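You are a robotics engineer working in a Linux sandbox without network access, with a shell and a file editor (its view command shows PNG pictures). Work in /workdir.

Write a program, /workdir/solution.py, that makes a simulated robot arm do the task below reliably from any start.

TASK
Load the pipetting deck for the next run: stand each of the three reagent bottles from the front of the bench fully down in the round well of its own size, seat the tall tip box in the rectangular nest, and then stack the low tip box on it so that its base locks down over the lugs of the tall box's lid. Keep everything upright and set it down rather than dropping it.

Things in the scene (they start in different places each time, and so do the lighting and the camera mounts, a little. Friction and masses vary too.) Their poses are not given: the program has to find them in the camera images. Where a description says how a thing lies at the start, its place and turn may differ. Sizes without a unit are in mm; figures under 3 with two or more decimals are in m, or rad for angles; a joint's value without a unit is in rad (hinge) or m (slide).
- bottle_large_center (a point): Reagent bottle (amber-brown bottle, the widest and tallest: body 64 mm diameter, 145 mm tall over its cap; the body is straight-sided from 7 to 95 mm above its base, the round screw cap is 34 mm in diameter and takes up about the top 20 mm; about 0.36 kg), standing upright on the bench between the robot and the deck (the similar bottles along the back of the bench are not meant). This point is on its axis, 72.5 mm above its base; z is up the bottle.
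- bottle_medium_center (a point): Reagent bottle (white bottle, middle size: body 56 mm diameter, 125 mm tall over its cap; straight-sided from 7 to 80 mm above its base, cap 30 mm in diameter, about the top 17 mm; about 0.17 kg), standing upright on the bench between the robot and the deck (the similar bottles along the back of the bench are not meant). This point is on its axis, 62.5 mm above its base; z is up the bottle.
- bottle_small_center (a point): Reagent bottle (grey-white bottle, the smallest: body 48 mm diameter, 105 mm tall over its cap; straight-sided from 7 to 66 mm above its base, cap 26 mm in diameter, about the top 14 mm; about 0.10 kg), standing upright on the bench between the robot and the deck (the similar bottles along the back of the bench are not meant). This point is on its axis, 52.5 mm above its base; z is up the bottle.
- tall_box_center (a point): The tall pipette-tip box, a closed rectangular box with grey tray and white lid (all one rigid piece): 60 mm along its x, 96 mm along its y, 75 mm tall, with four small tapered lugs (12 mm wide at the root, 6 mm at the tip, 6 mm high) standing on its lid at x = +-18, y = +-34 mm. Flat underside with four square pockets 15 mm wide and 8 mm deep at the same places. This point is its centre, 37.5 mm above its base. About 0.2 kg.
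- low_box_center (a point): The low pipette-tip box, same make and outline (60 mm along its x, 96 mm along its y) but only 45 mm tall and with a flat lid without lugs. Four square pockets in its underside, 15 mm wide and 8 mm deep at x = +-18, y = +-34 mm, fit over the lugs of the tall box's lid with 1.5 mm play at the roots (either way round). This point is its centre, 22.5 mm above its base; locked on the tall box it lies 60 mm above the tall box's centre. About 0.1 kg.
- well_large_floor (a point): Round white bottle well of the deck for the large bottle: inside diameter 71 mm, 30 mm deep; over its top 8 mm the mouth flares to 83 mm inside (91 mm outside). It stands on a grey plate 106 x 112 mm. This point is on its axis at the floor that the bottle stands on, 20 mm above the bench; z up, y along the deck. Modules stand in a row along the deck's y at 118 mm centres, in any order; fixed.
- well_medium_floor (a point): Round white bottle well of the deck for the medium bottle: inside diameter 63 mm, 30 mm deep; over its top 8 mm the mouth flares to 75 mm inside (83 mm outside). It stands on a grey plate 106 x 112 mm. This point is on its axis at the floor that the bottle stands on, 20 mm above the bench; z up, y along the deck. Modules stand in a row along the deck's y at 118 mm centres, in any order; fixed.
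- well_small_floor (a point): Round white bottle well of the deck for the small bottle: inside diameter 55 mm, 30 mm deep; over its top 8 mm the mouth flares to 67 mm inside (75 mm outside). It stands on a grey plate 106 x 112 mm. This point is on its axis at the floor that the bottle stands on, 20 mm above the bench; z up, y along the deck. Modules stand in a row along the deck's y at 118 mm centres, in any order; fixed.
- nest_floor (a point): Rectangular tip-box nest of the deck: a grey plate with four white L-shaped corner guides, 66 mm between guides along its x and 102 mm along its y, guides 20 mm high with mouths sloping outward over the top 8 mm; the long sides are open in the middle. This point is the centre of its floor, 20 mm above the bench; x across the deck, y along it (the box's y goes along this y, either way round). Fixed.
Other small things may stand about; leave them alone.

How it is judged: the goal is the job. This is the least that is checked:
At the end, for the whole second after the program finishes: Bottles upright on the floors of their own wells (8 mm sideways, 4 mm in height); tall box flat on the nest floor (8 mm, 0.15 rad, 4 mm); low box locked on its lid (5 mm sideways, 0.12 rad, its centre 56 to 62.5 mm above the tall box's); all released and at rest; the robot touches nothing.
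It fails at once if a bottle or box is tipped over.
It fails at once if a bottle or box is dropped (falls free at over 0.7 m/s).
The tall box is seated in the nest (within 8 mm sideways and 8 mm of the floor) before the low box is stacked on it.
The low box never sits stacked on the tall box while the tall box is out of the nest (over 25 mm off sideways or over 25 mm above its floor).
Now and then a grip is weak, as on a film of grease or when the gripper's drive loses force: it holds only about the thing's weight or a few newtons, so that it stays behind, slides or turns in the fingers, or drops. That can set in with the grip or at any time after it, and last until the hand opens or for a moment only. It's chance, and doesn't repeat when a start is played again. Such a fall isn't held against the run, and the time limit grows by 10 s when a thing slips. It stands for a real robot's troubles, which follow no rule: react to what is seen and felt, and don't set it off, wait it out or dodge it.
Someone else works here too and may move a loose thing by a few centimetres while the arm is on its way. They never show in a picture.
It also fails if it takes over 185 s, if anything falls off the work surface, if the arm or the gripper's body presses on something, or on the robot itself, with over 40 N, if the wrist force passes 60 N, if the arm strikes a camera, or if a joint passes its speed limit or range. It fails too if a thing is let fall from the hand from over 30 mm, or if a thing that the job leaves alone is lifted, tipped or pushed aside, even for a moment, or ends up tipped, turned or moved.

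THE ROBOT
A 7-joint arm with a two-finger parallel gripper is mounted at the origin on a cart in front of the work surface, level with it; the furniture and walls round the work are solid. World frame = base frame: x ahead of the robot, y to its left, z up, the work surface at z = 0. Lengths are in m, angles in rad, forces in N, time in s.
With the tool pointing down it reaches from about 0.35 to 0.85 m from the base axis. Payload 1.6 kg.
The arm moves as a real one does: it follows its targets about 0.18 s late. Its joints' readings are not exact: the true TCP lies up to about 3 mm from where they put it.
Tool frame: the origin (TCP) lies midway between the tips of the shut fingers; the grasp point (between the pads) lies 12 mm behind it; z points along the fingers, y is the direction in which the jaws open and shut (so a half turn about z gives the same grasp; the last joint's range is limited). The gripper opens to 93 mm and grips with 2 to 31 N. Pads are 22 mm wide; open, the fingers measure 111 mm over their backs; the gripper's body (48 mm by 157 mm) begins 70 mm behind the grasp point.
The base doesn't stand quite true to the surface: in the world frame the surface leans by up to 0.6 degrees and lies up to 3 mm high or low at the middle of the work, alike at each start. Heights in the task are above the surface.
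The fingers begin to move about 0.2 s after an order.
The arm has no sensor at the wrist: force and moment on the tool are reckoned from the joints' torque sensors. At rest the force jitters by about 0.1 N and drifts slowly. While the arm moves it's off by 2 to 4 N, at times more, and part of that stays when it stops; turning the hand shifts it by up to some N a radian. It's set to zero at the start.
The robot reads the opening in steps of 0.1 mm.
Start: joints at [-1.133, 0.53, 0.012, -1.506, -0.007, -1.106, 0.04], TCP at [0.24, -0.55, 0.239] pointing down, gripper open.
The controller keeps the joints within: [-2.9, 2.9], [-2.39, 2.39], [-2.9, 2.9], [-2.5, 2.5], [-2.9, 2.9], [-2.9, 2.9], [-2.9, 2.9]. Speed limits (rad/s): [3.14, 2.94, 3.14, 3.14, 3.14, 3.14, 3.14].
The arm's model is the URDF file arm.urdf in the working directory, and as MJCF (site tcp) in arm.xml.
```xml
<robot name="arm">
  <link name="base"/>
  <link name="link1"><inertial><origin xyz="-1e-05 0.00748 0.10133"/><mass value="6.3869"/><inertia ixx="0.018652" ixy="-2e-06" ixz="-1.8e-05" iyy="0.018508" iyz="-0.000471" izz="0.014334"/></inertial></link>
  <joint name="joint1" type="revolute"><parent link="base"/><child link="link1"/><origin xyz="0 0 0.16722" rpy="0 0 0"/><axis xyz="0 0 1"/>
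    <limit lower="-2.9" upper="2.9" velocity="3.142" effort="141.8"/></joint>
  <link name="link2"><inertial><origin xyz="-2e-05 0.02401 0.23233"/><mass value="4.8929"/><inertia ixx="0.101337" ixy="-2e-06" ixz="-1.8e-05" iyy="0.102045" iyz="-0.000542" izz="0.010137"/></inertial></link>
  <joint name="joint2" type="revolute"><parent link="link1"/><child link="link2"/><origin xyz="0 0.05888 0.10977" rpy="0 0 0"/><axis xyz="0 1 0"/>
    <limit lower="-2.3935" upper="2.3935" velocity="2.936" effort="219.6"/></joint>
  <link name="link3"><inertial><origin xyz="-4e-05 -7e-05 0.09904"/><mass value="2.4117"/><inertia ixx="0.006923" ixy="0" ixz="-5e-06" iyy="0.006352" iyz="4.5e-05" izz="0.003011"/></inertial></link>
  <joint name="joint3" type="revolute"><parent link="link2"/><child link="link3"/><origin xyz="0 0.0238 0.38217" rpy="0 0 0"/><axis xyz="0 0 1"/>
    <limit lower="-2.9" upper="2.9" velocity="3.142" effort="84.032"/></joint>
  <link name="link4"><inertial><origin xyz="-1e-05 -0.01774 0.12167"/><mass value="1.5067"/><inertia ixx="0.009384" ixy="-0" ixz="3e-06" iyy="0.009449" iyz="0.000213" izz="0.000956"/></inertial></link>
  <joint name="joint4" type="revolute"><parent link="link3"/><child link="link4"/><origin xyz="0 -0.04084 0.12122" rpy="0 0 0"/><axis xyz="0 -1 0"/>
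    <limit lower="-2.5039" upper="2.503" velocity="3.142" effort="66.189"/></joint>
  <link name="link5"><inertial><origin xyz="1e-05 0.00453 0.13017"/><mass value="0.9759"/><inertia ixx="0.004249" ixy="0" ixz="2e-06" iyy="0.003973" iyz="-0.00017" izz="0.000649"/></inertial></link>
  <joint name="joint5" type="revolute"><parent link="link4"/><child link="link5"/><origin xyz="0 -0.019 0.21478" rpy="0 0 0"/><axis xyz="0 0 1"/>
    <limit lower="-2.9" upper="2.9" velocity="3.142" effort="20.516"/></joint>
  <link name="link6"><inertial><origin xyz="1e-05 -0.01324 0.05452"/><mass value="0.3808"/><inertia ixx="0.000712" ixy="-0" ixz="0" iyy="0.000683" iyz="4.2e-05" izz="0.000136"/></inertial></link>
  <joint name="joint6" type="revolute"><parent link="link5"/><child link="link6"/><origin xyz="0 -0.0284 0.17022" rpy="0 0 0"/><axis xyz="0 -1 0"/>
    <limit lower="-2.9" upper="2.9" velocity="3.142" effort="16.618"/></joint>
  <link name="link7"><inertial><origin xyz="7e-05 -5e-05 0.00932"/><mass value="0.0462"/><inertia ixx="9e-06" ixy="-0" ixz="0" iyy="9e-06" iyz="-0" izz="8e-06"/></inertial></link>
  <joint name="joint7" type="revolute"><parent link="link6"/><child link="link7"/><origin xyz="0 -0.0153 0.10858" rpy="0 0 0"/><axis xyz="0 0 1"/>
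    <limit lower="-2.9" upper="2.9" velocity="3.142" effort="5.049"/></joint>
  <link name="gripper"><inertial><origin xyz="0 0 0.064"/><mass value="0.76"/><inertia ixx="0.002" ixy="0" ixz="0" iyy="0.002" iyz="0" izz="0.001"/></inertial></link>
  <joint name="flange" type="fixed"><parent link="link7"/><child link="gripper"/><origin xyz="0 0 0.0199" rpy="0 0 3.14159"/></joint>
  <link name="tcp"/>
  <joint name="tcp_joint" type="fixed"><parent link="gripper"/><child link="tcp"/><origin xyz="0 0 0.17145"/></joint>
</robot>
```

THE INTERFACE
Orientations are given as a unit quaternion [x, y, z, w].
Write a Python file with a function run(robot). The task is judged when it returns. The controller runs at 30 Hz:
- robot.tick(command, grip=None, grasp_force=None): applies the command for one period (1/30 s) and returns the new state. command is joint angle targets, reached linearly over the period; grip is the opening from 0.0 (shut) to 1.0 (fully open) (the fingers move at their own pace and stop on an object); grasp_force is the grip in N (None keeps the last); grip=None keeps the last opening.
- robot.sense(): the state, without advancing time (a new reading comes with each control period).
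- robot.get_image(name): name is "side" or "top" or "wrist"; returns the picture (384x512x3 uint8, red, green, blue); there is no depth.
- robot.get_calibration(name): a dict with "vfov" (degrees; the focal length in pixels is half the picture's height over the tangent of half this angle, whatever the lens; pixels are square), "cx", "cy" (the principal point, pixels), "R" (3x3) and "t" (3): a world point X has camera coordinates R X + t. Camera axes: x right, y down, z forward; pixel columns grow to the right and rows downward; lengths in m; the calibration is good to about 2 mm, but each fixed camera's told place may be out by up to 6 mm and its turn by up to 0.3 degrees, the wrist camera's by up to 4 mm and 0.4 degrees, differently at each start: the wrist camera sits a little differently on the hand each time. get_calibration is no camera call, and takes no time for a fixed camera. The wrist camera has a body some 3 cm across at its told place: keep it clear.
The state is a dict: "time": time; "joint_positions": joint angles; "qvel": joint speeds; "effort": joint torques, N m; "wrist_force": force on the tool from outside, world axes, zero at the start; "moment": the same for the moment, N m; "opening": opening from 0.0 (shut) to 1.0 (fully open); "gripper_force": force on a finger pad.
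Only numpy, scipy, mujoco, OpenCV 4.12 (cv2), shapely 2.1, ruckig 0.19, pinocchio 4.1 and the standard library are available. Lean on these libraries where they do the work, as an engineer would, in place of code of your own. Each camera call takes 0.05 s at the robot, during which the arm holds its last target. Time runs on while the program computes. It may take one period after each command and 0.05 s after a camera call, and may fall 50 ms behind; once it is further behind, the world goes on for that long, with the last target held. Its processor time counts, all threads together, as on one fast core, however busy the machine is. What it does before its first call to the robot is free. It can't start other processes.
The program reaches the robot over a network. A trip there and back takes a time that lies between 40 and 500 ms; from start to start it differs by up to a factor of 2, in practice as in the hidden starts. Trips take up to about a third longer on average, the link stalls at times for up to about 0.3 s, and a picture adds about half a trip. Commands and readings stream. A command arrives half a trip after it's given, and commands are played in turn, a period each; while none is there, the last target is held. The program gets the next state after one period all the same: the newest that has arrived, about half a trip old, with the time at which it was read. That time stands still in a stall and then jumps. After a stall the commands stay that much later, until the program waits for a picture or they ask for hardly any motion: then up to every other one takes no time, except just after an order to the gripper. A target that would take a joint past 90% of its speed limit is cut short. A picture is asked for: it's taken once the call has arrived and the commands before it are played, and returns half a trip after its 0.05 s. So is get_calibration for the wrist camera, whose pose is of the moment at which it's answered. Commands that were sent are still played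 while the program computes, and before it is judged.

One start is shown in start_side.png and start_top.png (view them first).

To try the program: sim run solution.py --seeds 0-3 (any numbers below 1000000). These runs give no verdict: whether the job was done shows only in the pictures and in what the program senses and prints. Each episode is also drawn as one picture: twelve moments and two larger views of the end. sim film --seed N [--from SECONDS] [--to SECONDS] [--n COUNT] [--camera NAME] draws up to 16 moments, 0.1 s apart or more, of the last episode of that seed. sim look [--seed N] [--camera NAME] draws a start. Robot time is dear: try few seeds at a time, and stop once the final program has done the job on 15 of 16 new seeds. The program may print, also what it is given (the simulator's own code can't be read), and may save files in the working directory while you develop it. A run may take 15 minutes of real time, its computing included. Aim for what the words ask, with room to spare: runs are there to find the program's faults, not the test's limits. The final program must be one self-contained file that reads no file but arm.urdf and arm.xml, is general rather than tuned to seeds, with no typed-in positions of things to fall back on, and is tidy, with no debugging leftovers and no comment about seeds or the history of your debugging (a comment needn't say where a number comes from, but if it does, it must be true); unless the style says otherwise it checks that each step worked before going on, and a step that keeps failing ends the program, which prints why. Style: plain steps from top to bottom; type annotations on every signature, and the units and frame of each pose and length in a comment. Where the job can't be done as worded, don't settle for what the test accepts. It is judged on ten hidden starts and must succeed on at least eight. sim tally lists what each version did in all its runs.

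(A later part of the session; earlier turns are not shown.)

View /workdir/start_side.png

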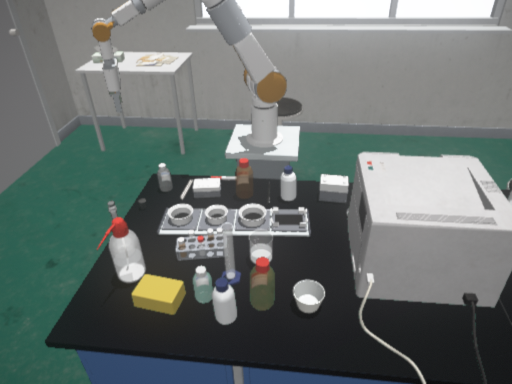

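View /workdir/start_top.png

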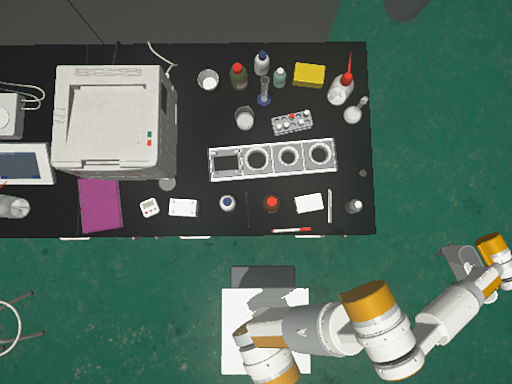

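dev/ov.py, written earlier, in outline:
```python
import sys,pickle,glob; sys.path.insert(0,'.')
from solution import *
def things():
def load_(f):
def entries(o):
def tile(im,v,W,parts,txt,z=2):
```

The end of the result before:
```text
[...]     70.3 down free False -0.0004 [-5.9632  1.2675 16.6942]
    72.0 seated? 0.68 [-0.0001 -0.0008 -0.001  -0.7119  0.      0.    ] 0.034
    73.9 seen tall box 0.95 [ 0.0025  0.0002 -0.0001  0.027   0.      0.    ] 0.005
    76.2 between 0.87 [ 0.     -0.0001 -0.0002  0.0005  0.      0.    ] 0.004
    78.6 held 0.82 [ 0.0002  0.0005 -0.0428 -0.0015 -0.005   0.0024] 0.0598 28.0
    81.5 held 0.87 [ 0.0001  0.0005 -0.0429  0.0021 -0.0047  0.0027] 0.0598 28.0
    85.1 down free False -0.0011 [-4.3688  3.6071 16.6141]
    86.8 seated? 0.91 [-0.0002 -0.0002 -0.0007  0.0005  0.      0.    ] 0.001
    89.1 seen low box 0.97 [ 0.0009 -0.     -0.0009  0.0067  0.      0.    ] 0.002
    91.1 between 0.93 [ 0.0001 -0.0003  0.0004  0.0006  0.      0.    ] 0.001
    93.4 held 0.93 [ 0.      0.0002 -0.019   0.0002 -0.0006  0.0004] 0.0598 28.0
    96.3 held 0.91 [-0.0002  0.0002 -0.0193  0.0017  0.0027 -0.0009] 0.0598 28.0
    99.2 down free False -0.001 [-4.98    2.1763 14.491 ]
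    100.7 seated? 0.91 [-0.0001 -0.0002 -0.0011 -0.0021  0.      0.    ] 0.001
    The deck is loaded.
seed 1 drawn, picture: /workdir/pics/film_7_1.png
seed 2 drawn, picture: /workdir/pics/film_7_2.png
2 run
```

```bash
cd /workdir; cat > dev/tr.py <<'E'
import sys; sys.path.insert(0,'dev')
from ov import *
o=load_(glob.glob(f'data/r_*{sys.argv[1]}.pkl')[0]); m=mujoco.MjModel.from_xml_path('arm.xml'); d=mujoco.MjData(m)
def fk(q): d.qpos[:]=q; mujoco.mj_kinematics(m,d); return d.site_xpos[0].copy()*1000
for q,g,s in [t for t in o['ticks'] if float(sys.argv[2])<t[2]['time']<float(sys.argv[3])][::int(sys.argv[4])]:
    print(f"{s['time']:.2f} cmdz {fk(q)[2]:.1f}",fk(s['joint_positions']).round(1),f"g {g:.2f} op {s['opening']*93:.1f} gf {s['gripper_force']:.1f}",s['wrist_force'].round(1))
E
python dev/tr.py 516564 15.6 18.6 2; echo; python dev/tr.py 516564 21.9 25.6 2; echo;  python dev/tr.py 517837 39.5 42 2
```

View /workdir/pics/film_7_2.png

```text
15.68 cmdz 71.9 [501.8 243.9  72.2] g 0.00 op 78.0 gf 0.0 [-3.7  0.9  1.5]
15.74 cmdz 71.9 [501.8 243.9  72.2] g 0.00 op 78.0 gf 0.0 [-3.8  0.9  1.5]
15.81 cmdz 71.9 [501.8 243.9  72.2] g 0.00 op 78.0 gf 0.0 [-3.7  0.9  1.2]
15.87 cmdz 71.9 [501.7 243.9  72.2] g 0.00 op 78.0 gf 0.0 [-3.9  1.2  1.5]
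15.93 cmdz 71.9 [501.7 243.9  72.2] g 0.00 op 74.6 gf 0.0 [-3.9  1.   1.6]
16.00 cmdz 71.9 [501.8 244.   72.1] g 0.00 op 62.6 gf 28.0 [-3.9  1.   4.5]
16.07 cmdz 71.9 [501.8 244.   72.1] g 0.00 op 62.6 gf 28.0 [-4.   0.9  3.7]
16.14 cmdz 71.9 [501.8 244.   72.1] g 0.00 op 62.6 gf 28.0 [-3.8  0.9  3.7]
16.21 cmdz 71.9 [501.8 244.   72.1] g 0.00 op 62.6 gf 28.0 [-3.8  0.9  3.8]
16.27 cmdz 71.9 [501.8 244.   72.1] g 0.00 op 62.6 gf 28.0 [-4.   0.7  4.6]
16.34 cmdz 71.9 [501.8 244.   72.1] g 0.00 op 62.6 gf 28.0 [-4.   0.8  4.8]
16.41 cmdz 71.9 [501.8 244.   72.1] g 0.00 op 62.6 gf 28.0 [-3.9  1.   5.3]
16.48 cmdz 71.9 [501.8 244.   72.1] g 0.00 op 62.6 gf 28.0 [-3.8  1.   5.6]
16.54 cmdz 72.1 [501.8 244.   72.1] g 0.00 op 62.6 gf 28.0 [-4.   0.9  6.1]
16.61 cmdz 73.3 [501.8 244.   72.1] g 0.00 op 62.6 gf 28.0 [-4.   1.2  6.3]
16.67 cmdz 76.7 [501.8 244.   72.1] g 0.00 op 62.6 gf 28.0 [-3.9  1.1  6.3]
16.73 cmdz 82.7 [501.7 243.9  72. ] g 0.00 op 62.4 gf 27.7 [-3.5  1.   0.2]
16.79 cmdz 91.0 [501.3 243.8  72.1] g 0.00 op 62.4 gf 27.5 [-2.9  0.7 -0.8]
16.79 cmdz 100.7 [501.3 243.8  72.1] g 0.00 op 62.4 gf 27.5 [-2.9  0.7 -0.8]
16.79 cmdz 110.7 [501.3 243.8  72.1] g 0.00 op 62.4 gf 27.5 [-2.9  0.7 -0.8]
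17.01 cmdz 120.7 [500.6 243.3  82.7] g 0.00 op 62.3 gf 27.5 [-2.6 -0.3 -4.5]
17.07 cmdz 130.5 [501.4 243.7  86.2] g 0.00 op 62.2 gf 27.5 [-2.5 -0.7 -4.2]
17.14 cmdz 139.5 [501.  243.6  89.8] g 0.00 op 62.0 gf 27.5 [-3.2  0.2 -5.2]
17.20 cmdz 146.4 [500.7 243.5  95.1] g 0.00 op 61.5 gf 27.4 [-3.1  0.2 -4.8]
17.27 cmdz 148.9 [502.7 244.2 106.5] g 0.00 op 51.8 gf 27.9 [-3.2 -2.2 19.1]
17.34 cmdz 148.9 [504.2 244.1 119. ] g 0.00 op 35.7 gf 29.4 [-8.  -3.8 34.2]
17.41 cmdz 148.9 [504.6 244.7 128.7] g 0.00 op 31.7 gf 26.7 [-2.2  0.7 -3.7]
17.47 cmdz 148.9 [502.6 244.1 134.9] g 0.00 op 31.4 gf 27.4 [-1.8  0.1 -5.4]
17.54 cmdz 148.9 [502.  244.  142.1] g 0.00 op 30.0 gf 28.4 [-3.3  1.   7.4]
17.61 cmdz 148.9 [503.9 244.9 147.7] g 0.00 op 11.7 gf 0.0 [-1.1 -0.1 -1.5]
17.68 cmdz 148.9 [503.3 244.7 149.4] g 0.00 op 2.9 gf 0.0 [-1.8 -0.8 -0.9]
17.73 cmdz 148.9 [502.7 244.4 149.3] g 0.00 op 0.9 gf 0.0 [-1.8 -0.4 -1.1]
17.80 cmdz 148.9 [502.2 244.2 148.9] g 0.00 op 0.4 gf 0.0 [-2.  -0.4 -0.7]
17.87 cmdz 148.9 [501.9 244.  148.7] g 0.84 op 0.4 gf 0.0 [-1.8 -0.3 -0.6]
17.93 cmdz 148.9 [501.8 243.9 148.6] g 0.84 op 0.4 gf 0.0 [-2.  -0.3 -0.6]
18.01 cmdz 148.9 [501.7 243.9 148.5] g 0.84 op 0.4 gf 0.0 [-1.8 -0.3 -0.5]
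18.07 cmdz 148.9 [501.7 243.9 148.5] g 0.84 op 0.4 gf 0.0 [-1.7 -0.3 -0.4]
18.13 cmdz 148.9 [501.6 243.9 148.5] g 0.84 op 8.8 gf 0.0 [-1.8 -0.2 -0.4]
18.20 cmdz 148.9 [501.6 243.9 148.5] g 0.84 op 25.8 gf 0.0 [-1.8 -0.2 -0.2]
18.27 cmdz 148.9 [501.6 243.9 148.5] g 0.84 op 45.0 gf 0.0 [-1.9 -0.1 -0.1]
18.34 cmdz 148.9 [501.6 243.8 148.5] g 0.84 op 66.9 gf 0.0 [-1.5 -0.  -0.3]
18.41 cmdz 148.9 [501.6 243.8 148.5] g 0.84 op 75.3 gf 0.0 [-1.5  0.1  0. ]
18.47 cmdz 148.9 [501.6 243.8 148.5] g 0.84 op 77.2 gf 0.0 [-1.9 -0.   0.2]
18.53 cmdz 150.1 [501.6 243.9 148.6] g 0.84 op 77.8 gf 0.0 [-1.8 -0.1 -0.4]

21.91 cmdz 71.7 [500.6 245.1  72. ] g 0.00 op 78.0 gf 0.0 [-2.8  0.1  0.4]
21.98 cmdz 71.7 [500.6 245.1  72. ] g 0.00 op 78.0 gf 0.0 [-2.7  0.1  0.7]
22.03 cmdz 71.7 [500.6 245.1  71.9] g 0.00 op 74.6 gf 0.0 [-2.7  0.2  0.5]
22.11 cmdz 71.7 [500.7 245.1  71.9] g 0.00 op 62.4 gf 28.0 [-2.7  0.7  0.9]
22.18 cmdz 71.7 [500.6 245.1  71.9] g 0.00 op 62.4 gf 28.0 [-2.4  0.4  2.4]
22.24 cmdz 71.7 [500.6 245.1  71.9] g 0.00 op 62.4 gf 28.0 [-2.4  0.5  2.2]
22.30 cmdz 71.7 [500.6 245.1  71.8] g 0.00 op 62.6 gf 20.2 [-2.4  0.4  1. ]
22.38 cmdz 71.7 [500.6 245.1  71.8] g 0.00 op 62.6 gf 14.9 [-2.4  0.2  1.7]
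22.43 cmdz 71.7 [500.6 245.1  71.8] g 0.00 op 62.6 gf 14.7 [-2.4  0.2  1.9]
22.50 cmdz 71.7 [500.6 245.1  71.8] g 0.00 op 62.6 gf 14.7 [-2.5  0.1  1.8]
22.57 cmdz 71.7 [500.6 245.1  71.7] g 0.00 op 62.6 gf 14.7 [-2.4  0.2  1.7]
22.64 cmdz 71.9 [500.6 245.1  71.7] g 0.00 op 62.6 gf 14.7 [-2.4  0.2  1.9]
22.70 cmdz 73.1 [500.6 245.1  71.7] g 0.00 op 62.6 gf 14.7 [-2.4  0.2  1.9]
22.77 cmdz 76.5 [500.6 245.1  71.7] g 0.00 op 62.6 gf 14.7 [-2.4  0.   1.8]
22.84 cmdz 82.5 [500.6 245.1  71.7] g 0.00 op 62.6 gf 14.7 [-2.   0.4  1. ]
22.91 cmdz 90.8 [500.  244.7  72. ] g 0.00 op 62.6 gf 14.7 [-1.8  0.5 -0.9]
22.98 cmdz 100.5 [499.  244.2  73.8] g 0.00 op 62.6 gf 14.7 [-2.1  0.8 -1.8]
23.03 cmdz 110.5 [498.8 244.   77.7] g 0.00 op 62.6 gf 14.7 [-2.1  0.5 -2. ]
23.10 cmdz 120.5 [499.  244.   84.8] g 0.00 op 62.4 gf 14.7 [-3.7 -0.4 -2.5]
23.18 cmdz 130.3 [499.6 244.4  95.2] g 0.00 op 61.9 gf 14.7 [-3.2 -0.4 -2.6]
23.24 cmdz 135.0 [501.  244.8 106.2] g 0.00 op 52.4 gf 14.9 [-3.4 -1.5 10.1]
23.30 cmdz 135.0 [502.1 245.  116.4] g 0.00 op 40.2 gf 17.0 [-6.7 -4.  19.3]
23.38 cmdz 135.0 [502.8 245.3 127.6] g 0.00 op 32.0 gf 14.0 [-3.1  0.7 -0.8]
23.44 cmdz 135.0 [502.1 245.1 133.2] g 0.00 op 31.8 gf 14.7 [-3.4 -1.3 -1.4]
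23.51 cmdz 135.0 [501.4 244.8 135.1] g 0.00 op 31.7 gf 14.7 [-3.3 -1.6 -1.1]
23.57 cmdz 135.0 [500.9 244.7 135.1] g 0.00 op 31.6 gf 14.7 [-2.9 -1.3  1.3]
23.63 cmdz 135.0 [500.7 244.7 134.9] g 0.00 op 31.7 gf 14.7 [-2.9 -1.2  1.3]
23.71 cmdz 135.0 [500.6 244.7 134.6] g 0.00 op 31.7 gf 14.7 [-3.1 -1.2  1.4]
24.02 cmdz 135.0 [500.4 244.8 134.6] g 0.00 op 31.7 gf 14.7 [-2.8 -1.6  1.9]
24.07 cmdz 135.0 [500.4 244.8 134.5] g 0.00 op 31.7 gf 14.7 [-2.8 -1.7  2. ]
24.15 cmdz 135.0 [500.4 244.8 134.5] g 0.00 op 31.7 gf 14.7 [-2.7 -1.7  1.9]
24.22 cmdz 135.0 [500.5 244.9 134.6] g 0.00 op 31.7 gf 14.7 [-2.8 -1.7  0.9]
24.24 cmdz 135.0 [500.8 245.1 134.6] g 0.00 op 31.7 gf 14.7 [-2.8 -1.3  0.8]
24.34 cmdz 135.0 [501.4 245.2 134.8] g 0.00 op 31.7 gf 14.7 [-3.2 -1.9 -0.4]
24.42 cmdz 135.0 [501.2 245.1 134.8] g 0.00 op 31.7 gf 14.7 [-3.2 -2.1 -0.5]
24.48 cmdz 134.8 [501.2 245.1 134.8] g 0.00 op 31.7 gf 14.7 [-3.  -1.9 -0.6]
24.54 cmdz 134.2 [501.2 245.2 134.9] g 0.00 op 31.7 gf 14.7 [-3.  -1.8 -0.4]
24.62 cmdz 133.5 [501.2 245.2 134.9] g 0.00 op 31.7 gf 14.7 [-2.9 -2.  -0.3]
24.68 cmdz 132.8 [501.3 245.2 134.9] g 0.00 op 31.7 gf 14.7 [-3.  -2.2  0.4]
24.75 cmdz 132.2 [501.4 245.3 134.9] g 0.00 op 31.7 gf 14.7 [-3.4 -2.4  1.5]
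24.82 cmdz 131.5 [501.6 245.4 134.8] g 0.00 op 31.7 gf 14.7 [-3.5 -2.6  2. ]
24.88 cmdz 130.8 [501.7 245.4 134.3] g 0.00 op 31.7 gf 14.7 [-3.1 -2.4  2.7]
24.95 cmdz 130.6 [501.6 245.4 133.5] g 0.00 op 31.7 gf 14.7 [-2.7 -2.2  2.9]
25.01 cmdz 130.6 [501.4 245.4 132.7] g 0.00 op 31.8 gf 14.7 [-2.9 -2.   2.8]
25.06 cmdz 130.6 [501.3 245.4 132. ] g 0.00 op 31.8 gf 14.7 [-2.8 -1.8  2.2]
25.06 cmdz 130.6 [501.3 245.4 132. ] g 0.00 op 31.8 gf 14.7 [-2.8 -1.8  2.2]
25.21 cmdz 130.6 [501.2 245.3 130.7] g 0.00 op 31.9 gf 14.7 [-2.4 -1.3  2.2]
25.28 cmdz 130.6 [501.2 245.3 130.6] g 0.00 op 31.9 gf 14.7 [-2.4 -1.4  2.1]
25.35 cmdz 130.6 [501.2 245.3 130.6] g 0.00 op 31.9 gf 14.7 [-2.5 -1.3  1.9]
25.42 cmdz 130.6 [501.2 245.3 130.6] g 0.00 op 31.9 gf 14.7 [-2.4 -1.4  1.9]
25.48 cmdz 130.6 [501.2 245.3 130.6] g 0.00 op 31.9 gf 14.7 [-2.5 -1.3  2. ]
25.55 cmdz 130.6 [501.2 245.3 130.6] g 0.84 op 31.9 gf 14.7 [-2.7 -1.4  2.1]

39.52 cmdz 83.0 [628.9  63.6  83.1] g 0.00 op 54.3 gf 27.8 [-2.5  7.7 -0.3]
39.58 cmdz 83.0 [629.1  63.6  83.1] g 0.00 op 54.3 gf 27.8 [-2.5  7.8 -0.3]
39.64 cmdz 83.0 [629.2  63.6  83.1] g 0.00 op 54.3 gf 27.8 [-2.5  7.9 -0.3]
39.71 cmdz 83.0 [629.3  63.6  83.1] g 0.00 op 54.3 gf 27.8 [-2.5  7.8 -0.3]
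39.78 cmdz 83.0 [629.3  63.6  83.1] g 0.00 op 54.3 gf 27.8 [-2.7  8.  -0.4]
39.84 cmdz 82.5 [629.3  63.6  83.1] g 0.00 op 54.3 gf 27.8 [-2.6  8.1 -0.5]
39.85 cmdz 81.8 [629.3  63.6  83.1] g 0.00 op 54.3 gf 27.8 [-2.6  8.  -0.6]
39.98 cmdz 81.2 [629.2  63.6  83. ] g 0.00 op 54.3 gf 27.8 [-2.8  7.9 -0.2]
40.05 cmdz 80.5 [629.2  63.6  83. ] g 0.00 op 54.3 gf 27.8 [-2.7  7.9 -0.3]
40.10 cmdz 79.8 [629.2  63.6  83. ] g 0.00 op 54.3 gf 27.8 [-2.7  7.7 -0.2]
40.17 cmdz 79.2 [629.3  63.6  82.9] g 0.00 op 54.3 gf 27.8 [-2.8  8.  -0.1]
40.25 cmdz 78.5 [629.4  63.6  82.4] g 0.00 op 54.3 gf 27.8 [-3.   8.1 -0.1]
40.31 cmdz 77.8 [629.3  63.6  81.8] g 0.00 op 54.3 gf 27.8 [-3.1  8.  -0.8]
40.38 cmdz 77.2 [629.2  63.6  80.9] g 0.00 op 54.3 gf 27.8 [-3.3  8.6  0. ]
40.45 cmdz 76.5 [629.1  63.6  80.1] g 0.00 op 54.3 gf 27.8 [-3.2  8.5 -0.2]
40.51 cmdz 75.8 [629.1  63.6  79.5] g 0.00 op 54.3 gf 27.8 [-3.   8.4 -0.4]
40.58 cmdz 75.2 [629.1  63.6  78.8] g 0.00 op 54.3 gf 27.8 [-2.6  8.1 -0.3]
40.65 cmdz 74.5 [629.2  63.6  78.1] g 0.00 op 54.3 gf 27.8 [-2.2  8.4  0.3]
40.71 cmdz 73.8 [629.2  63.6  77.5] g 0.00 op 54.3 gf 27.8 [-2.4  8.3 -0.1]
40.77 cmdz 73.2 [629.2  63.6  76.9] g 0.00 op 54.3 gf 27.8 [-2.3  8.4 -0.5]
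40.84 cmdz 72.5 [629.2  63.6  76.2] g 0.00 op 54.3 gf 27.8 [-2.1  8.8 -0.4]
40.90 cmdz 72.3 [629.2  63.6  75.9] g 0.00 op 54.3 gf 27.9 [-3.  10.3 10.7]
40.98 cmdz 74.4 [629.2  63.6  75.9] g 0.00 op 54.3 gf 27.9 [-4.5 10.1 11.6]
41.04 cmdz 76.4 [629.3  63.6  75.9] g 0.00 op 54.3 gf 27.9 [-5.5 10.2 15.1]
41.12 cmdz 76.5 [629.3  63.6  75.8] g 0.00 op 54.3 gf 28.0 [-6.9 10.9 20.4]
41.18 cmdz 76.5 [629.4  63.6  75.8] g 0.75 op 54.3 gf 28.0 [-7.7 10.9 22.7]
41.25 cmdz 76.5 [629.4  63.6  75.8] g 0.75 op 54.3 gf 28.0 [-7.7 11.  22.3]
41.32 cmdz 76.5 [629.4  63.5  75.9] g 0.75 op 54.3 gf 27.9 [-4.   9.8  9. ]
41.38 cmdz 76.5 [629.4  63.5  75.9] g 0.75 op 54.3 gf 27.9 [-3.4  9.3  5.7]
41.44 cmdz 76.5 [629.4  63.5  75.9] g 0.75 op 54.3 gf 27.8 [-2.3  9.4  4.5]
41.52 cmdz 76.5 [629.3  63.5  75.9] g 0.75 op 59.1 gf 0.0 [-1.7  8.8  1.7]
41.58 cmdz 76.5 [629.2  63.4  75.9] g 0.75 op 66.8 gf 0.0 [-1.8  9.1  1.5]
41.65 cmdz 76.5 [629.1  63.4  75.9] g 0.75 op 69.4 gf 0.0 [-1.9  8.9  1.6]
41.72 cmdz 77.7 [629.   63.4  75.9] g 0.75 op 69.8 gf 0.0 [-1.9  8.8  1.5]
41.77 cmdz 82.0 [629.   63.4  76. ] g 0.75 op 69.9 gf 0.0 [-1.8  8.6  1.6]
41.85 cmdz 91.3 [629.   63.4  76.1] g 0.75 op 70.0 gf 0.0 [-1.9  8.7  1.3]
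41.92 cmdz 104.9 [629.   63.4  76.3] g 0.75 op 70.0 gf 0.0 [-2.   8.9  1.3]
41.98 cmdz 120.8 [628.7  63.4  76.7] g 0.75 op 70.0 gf 0.0 [-1.2  9.   1. ]
```

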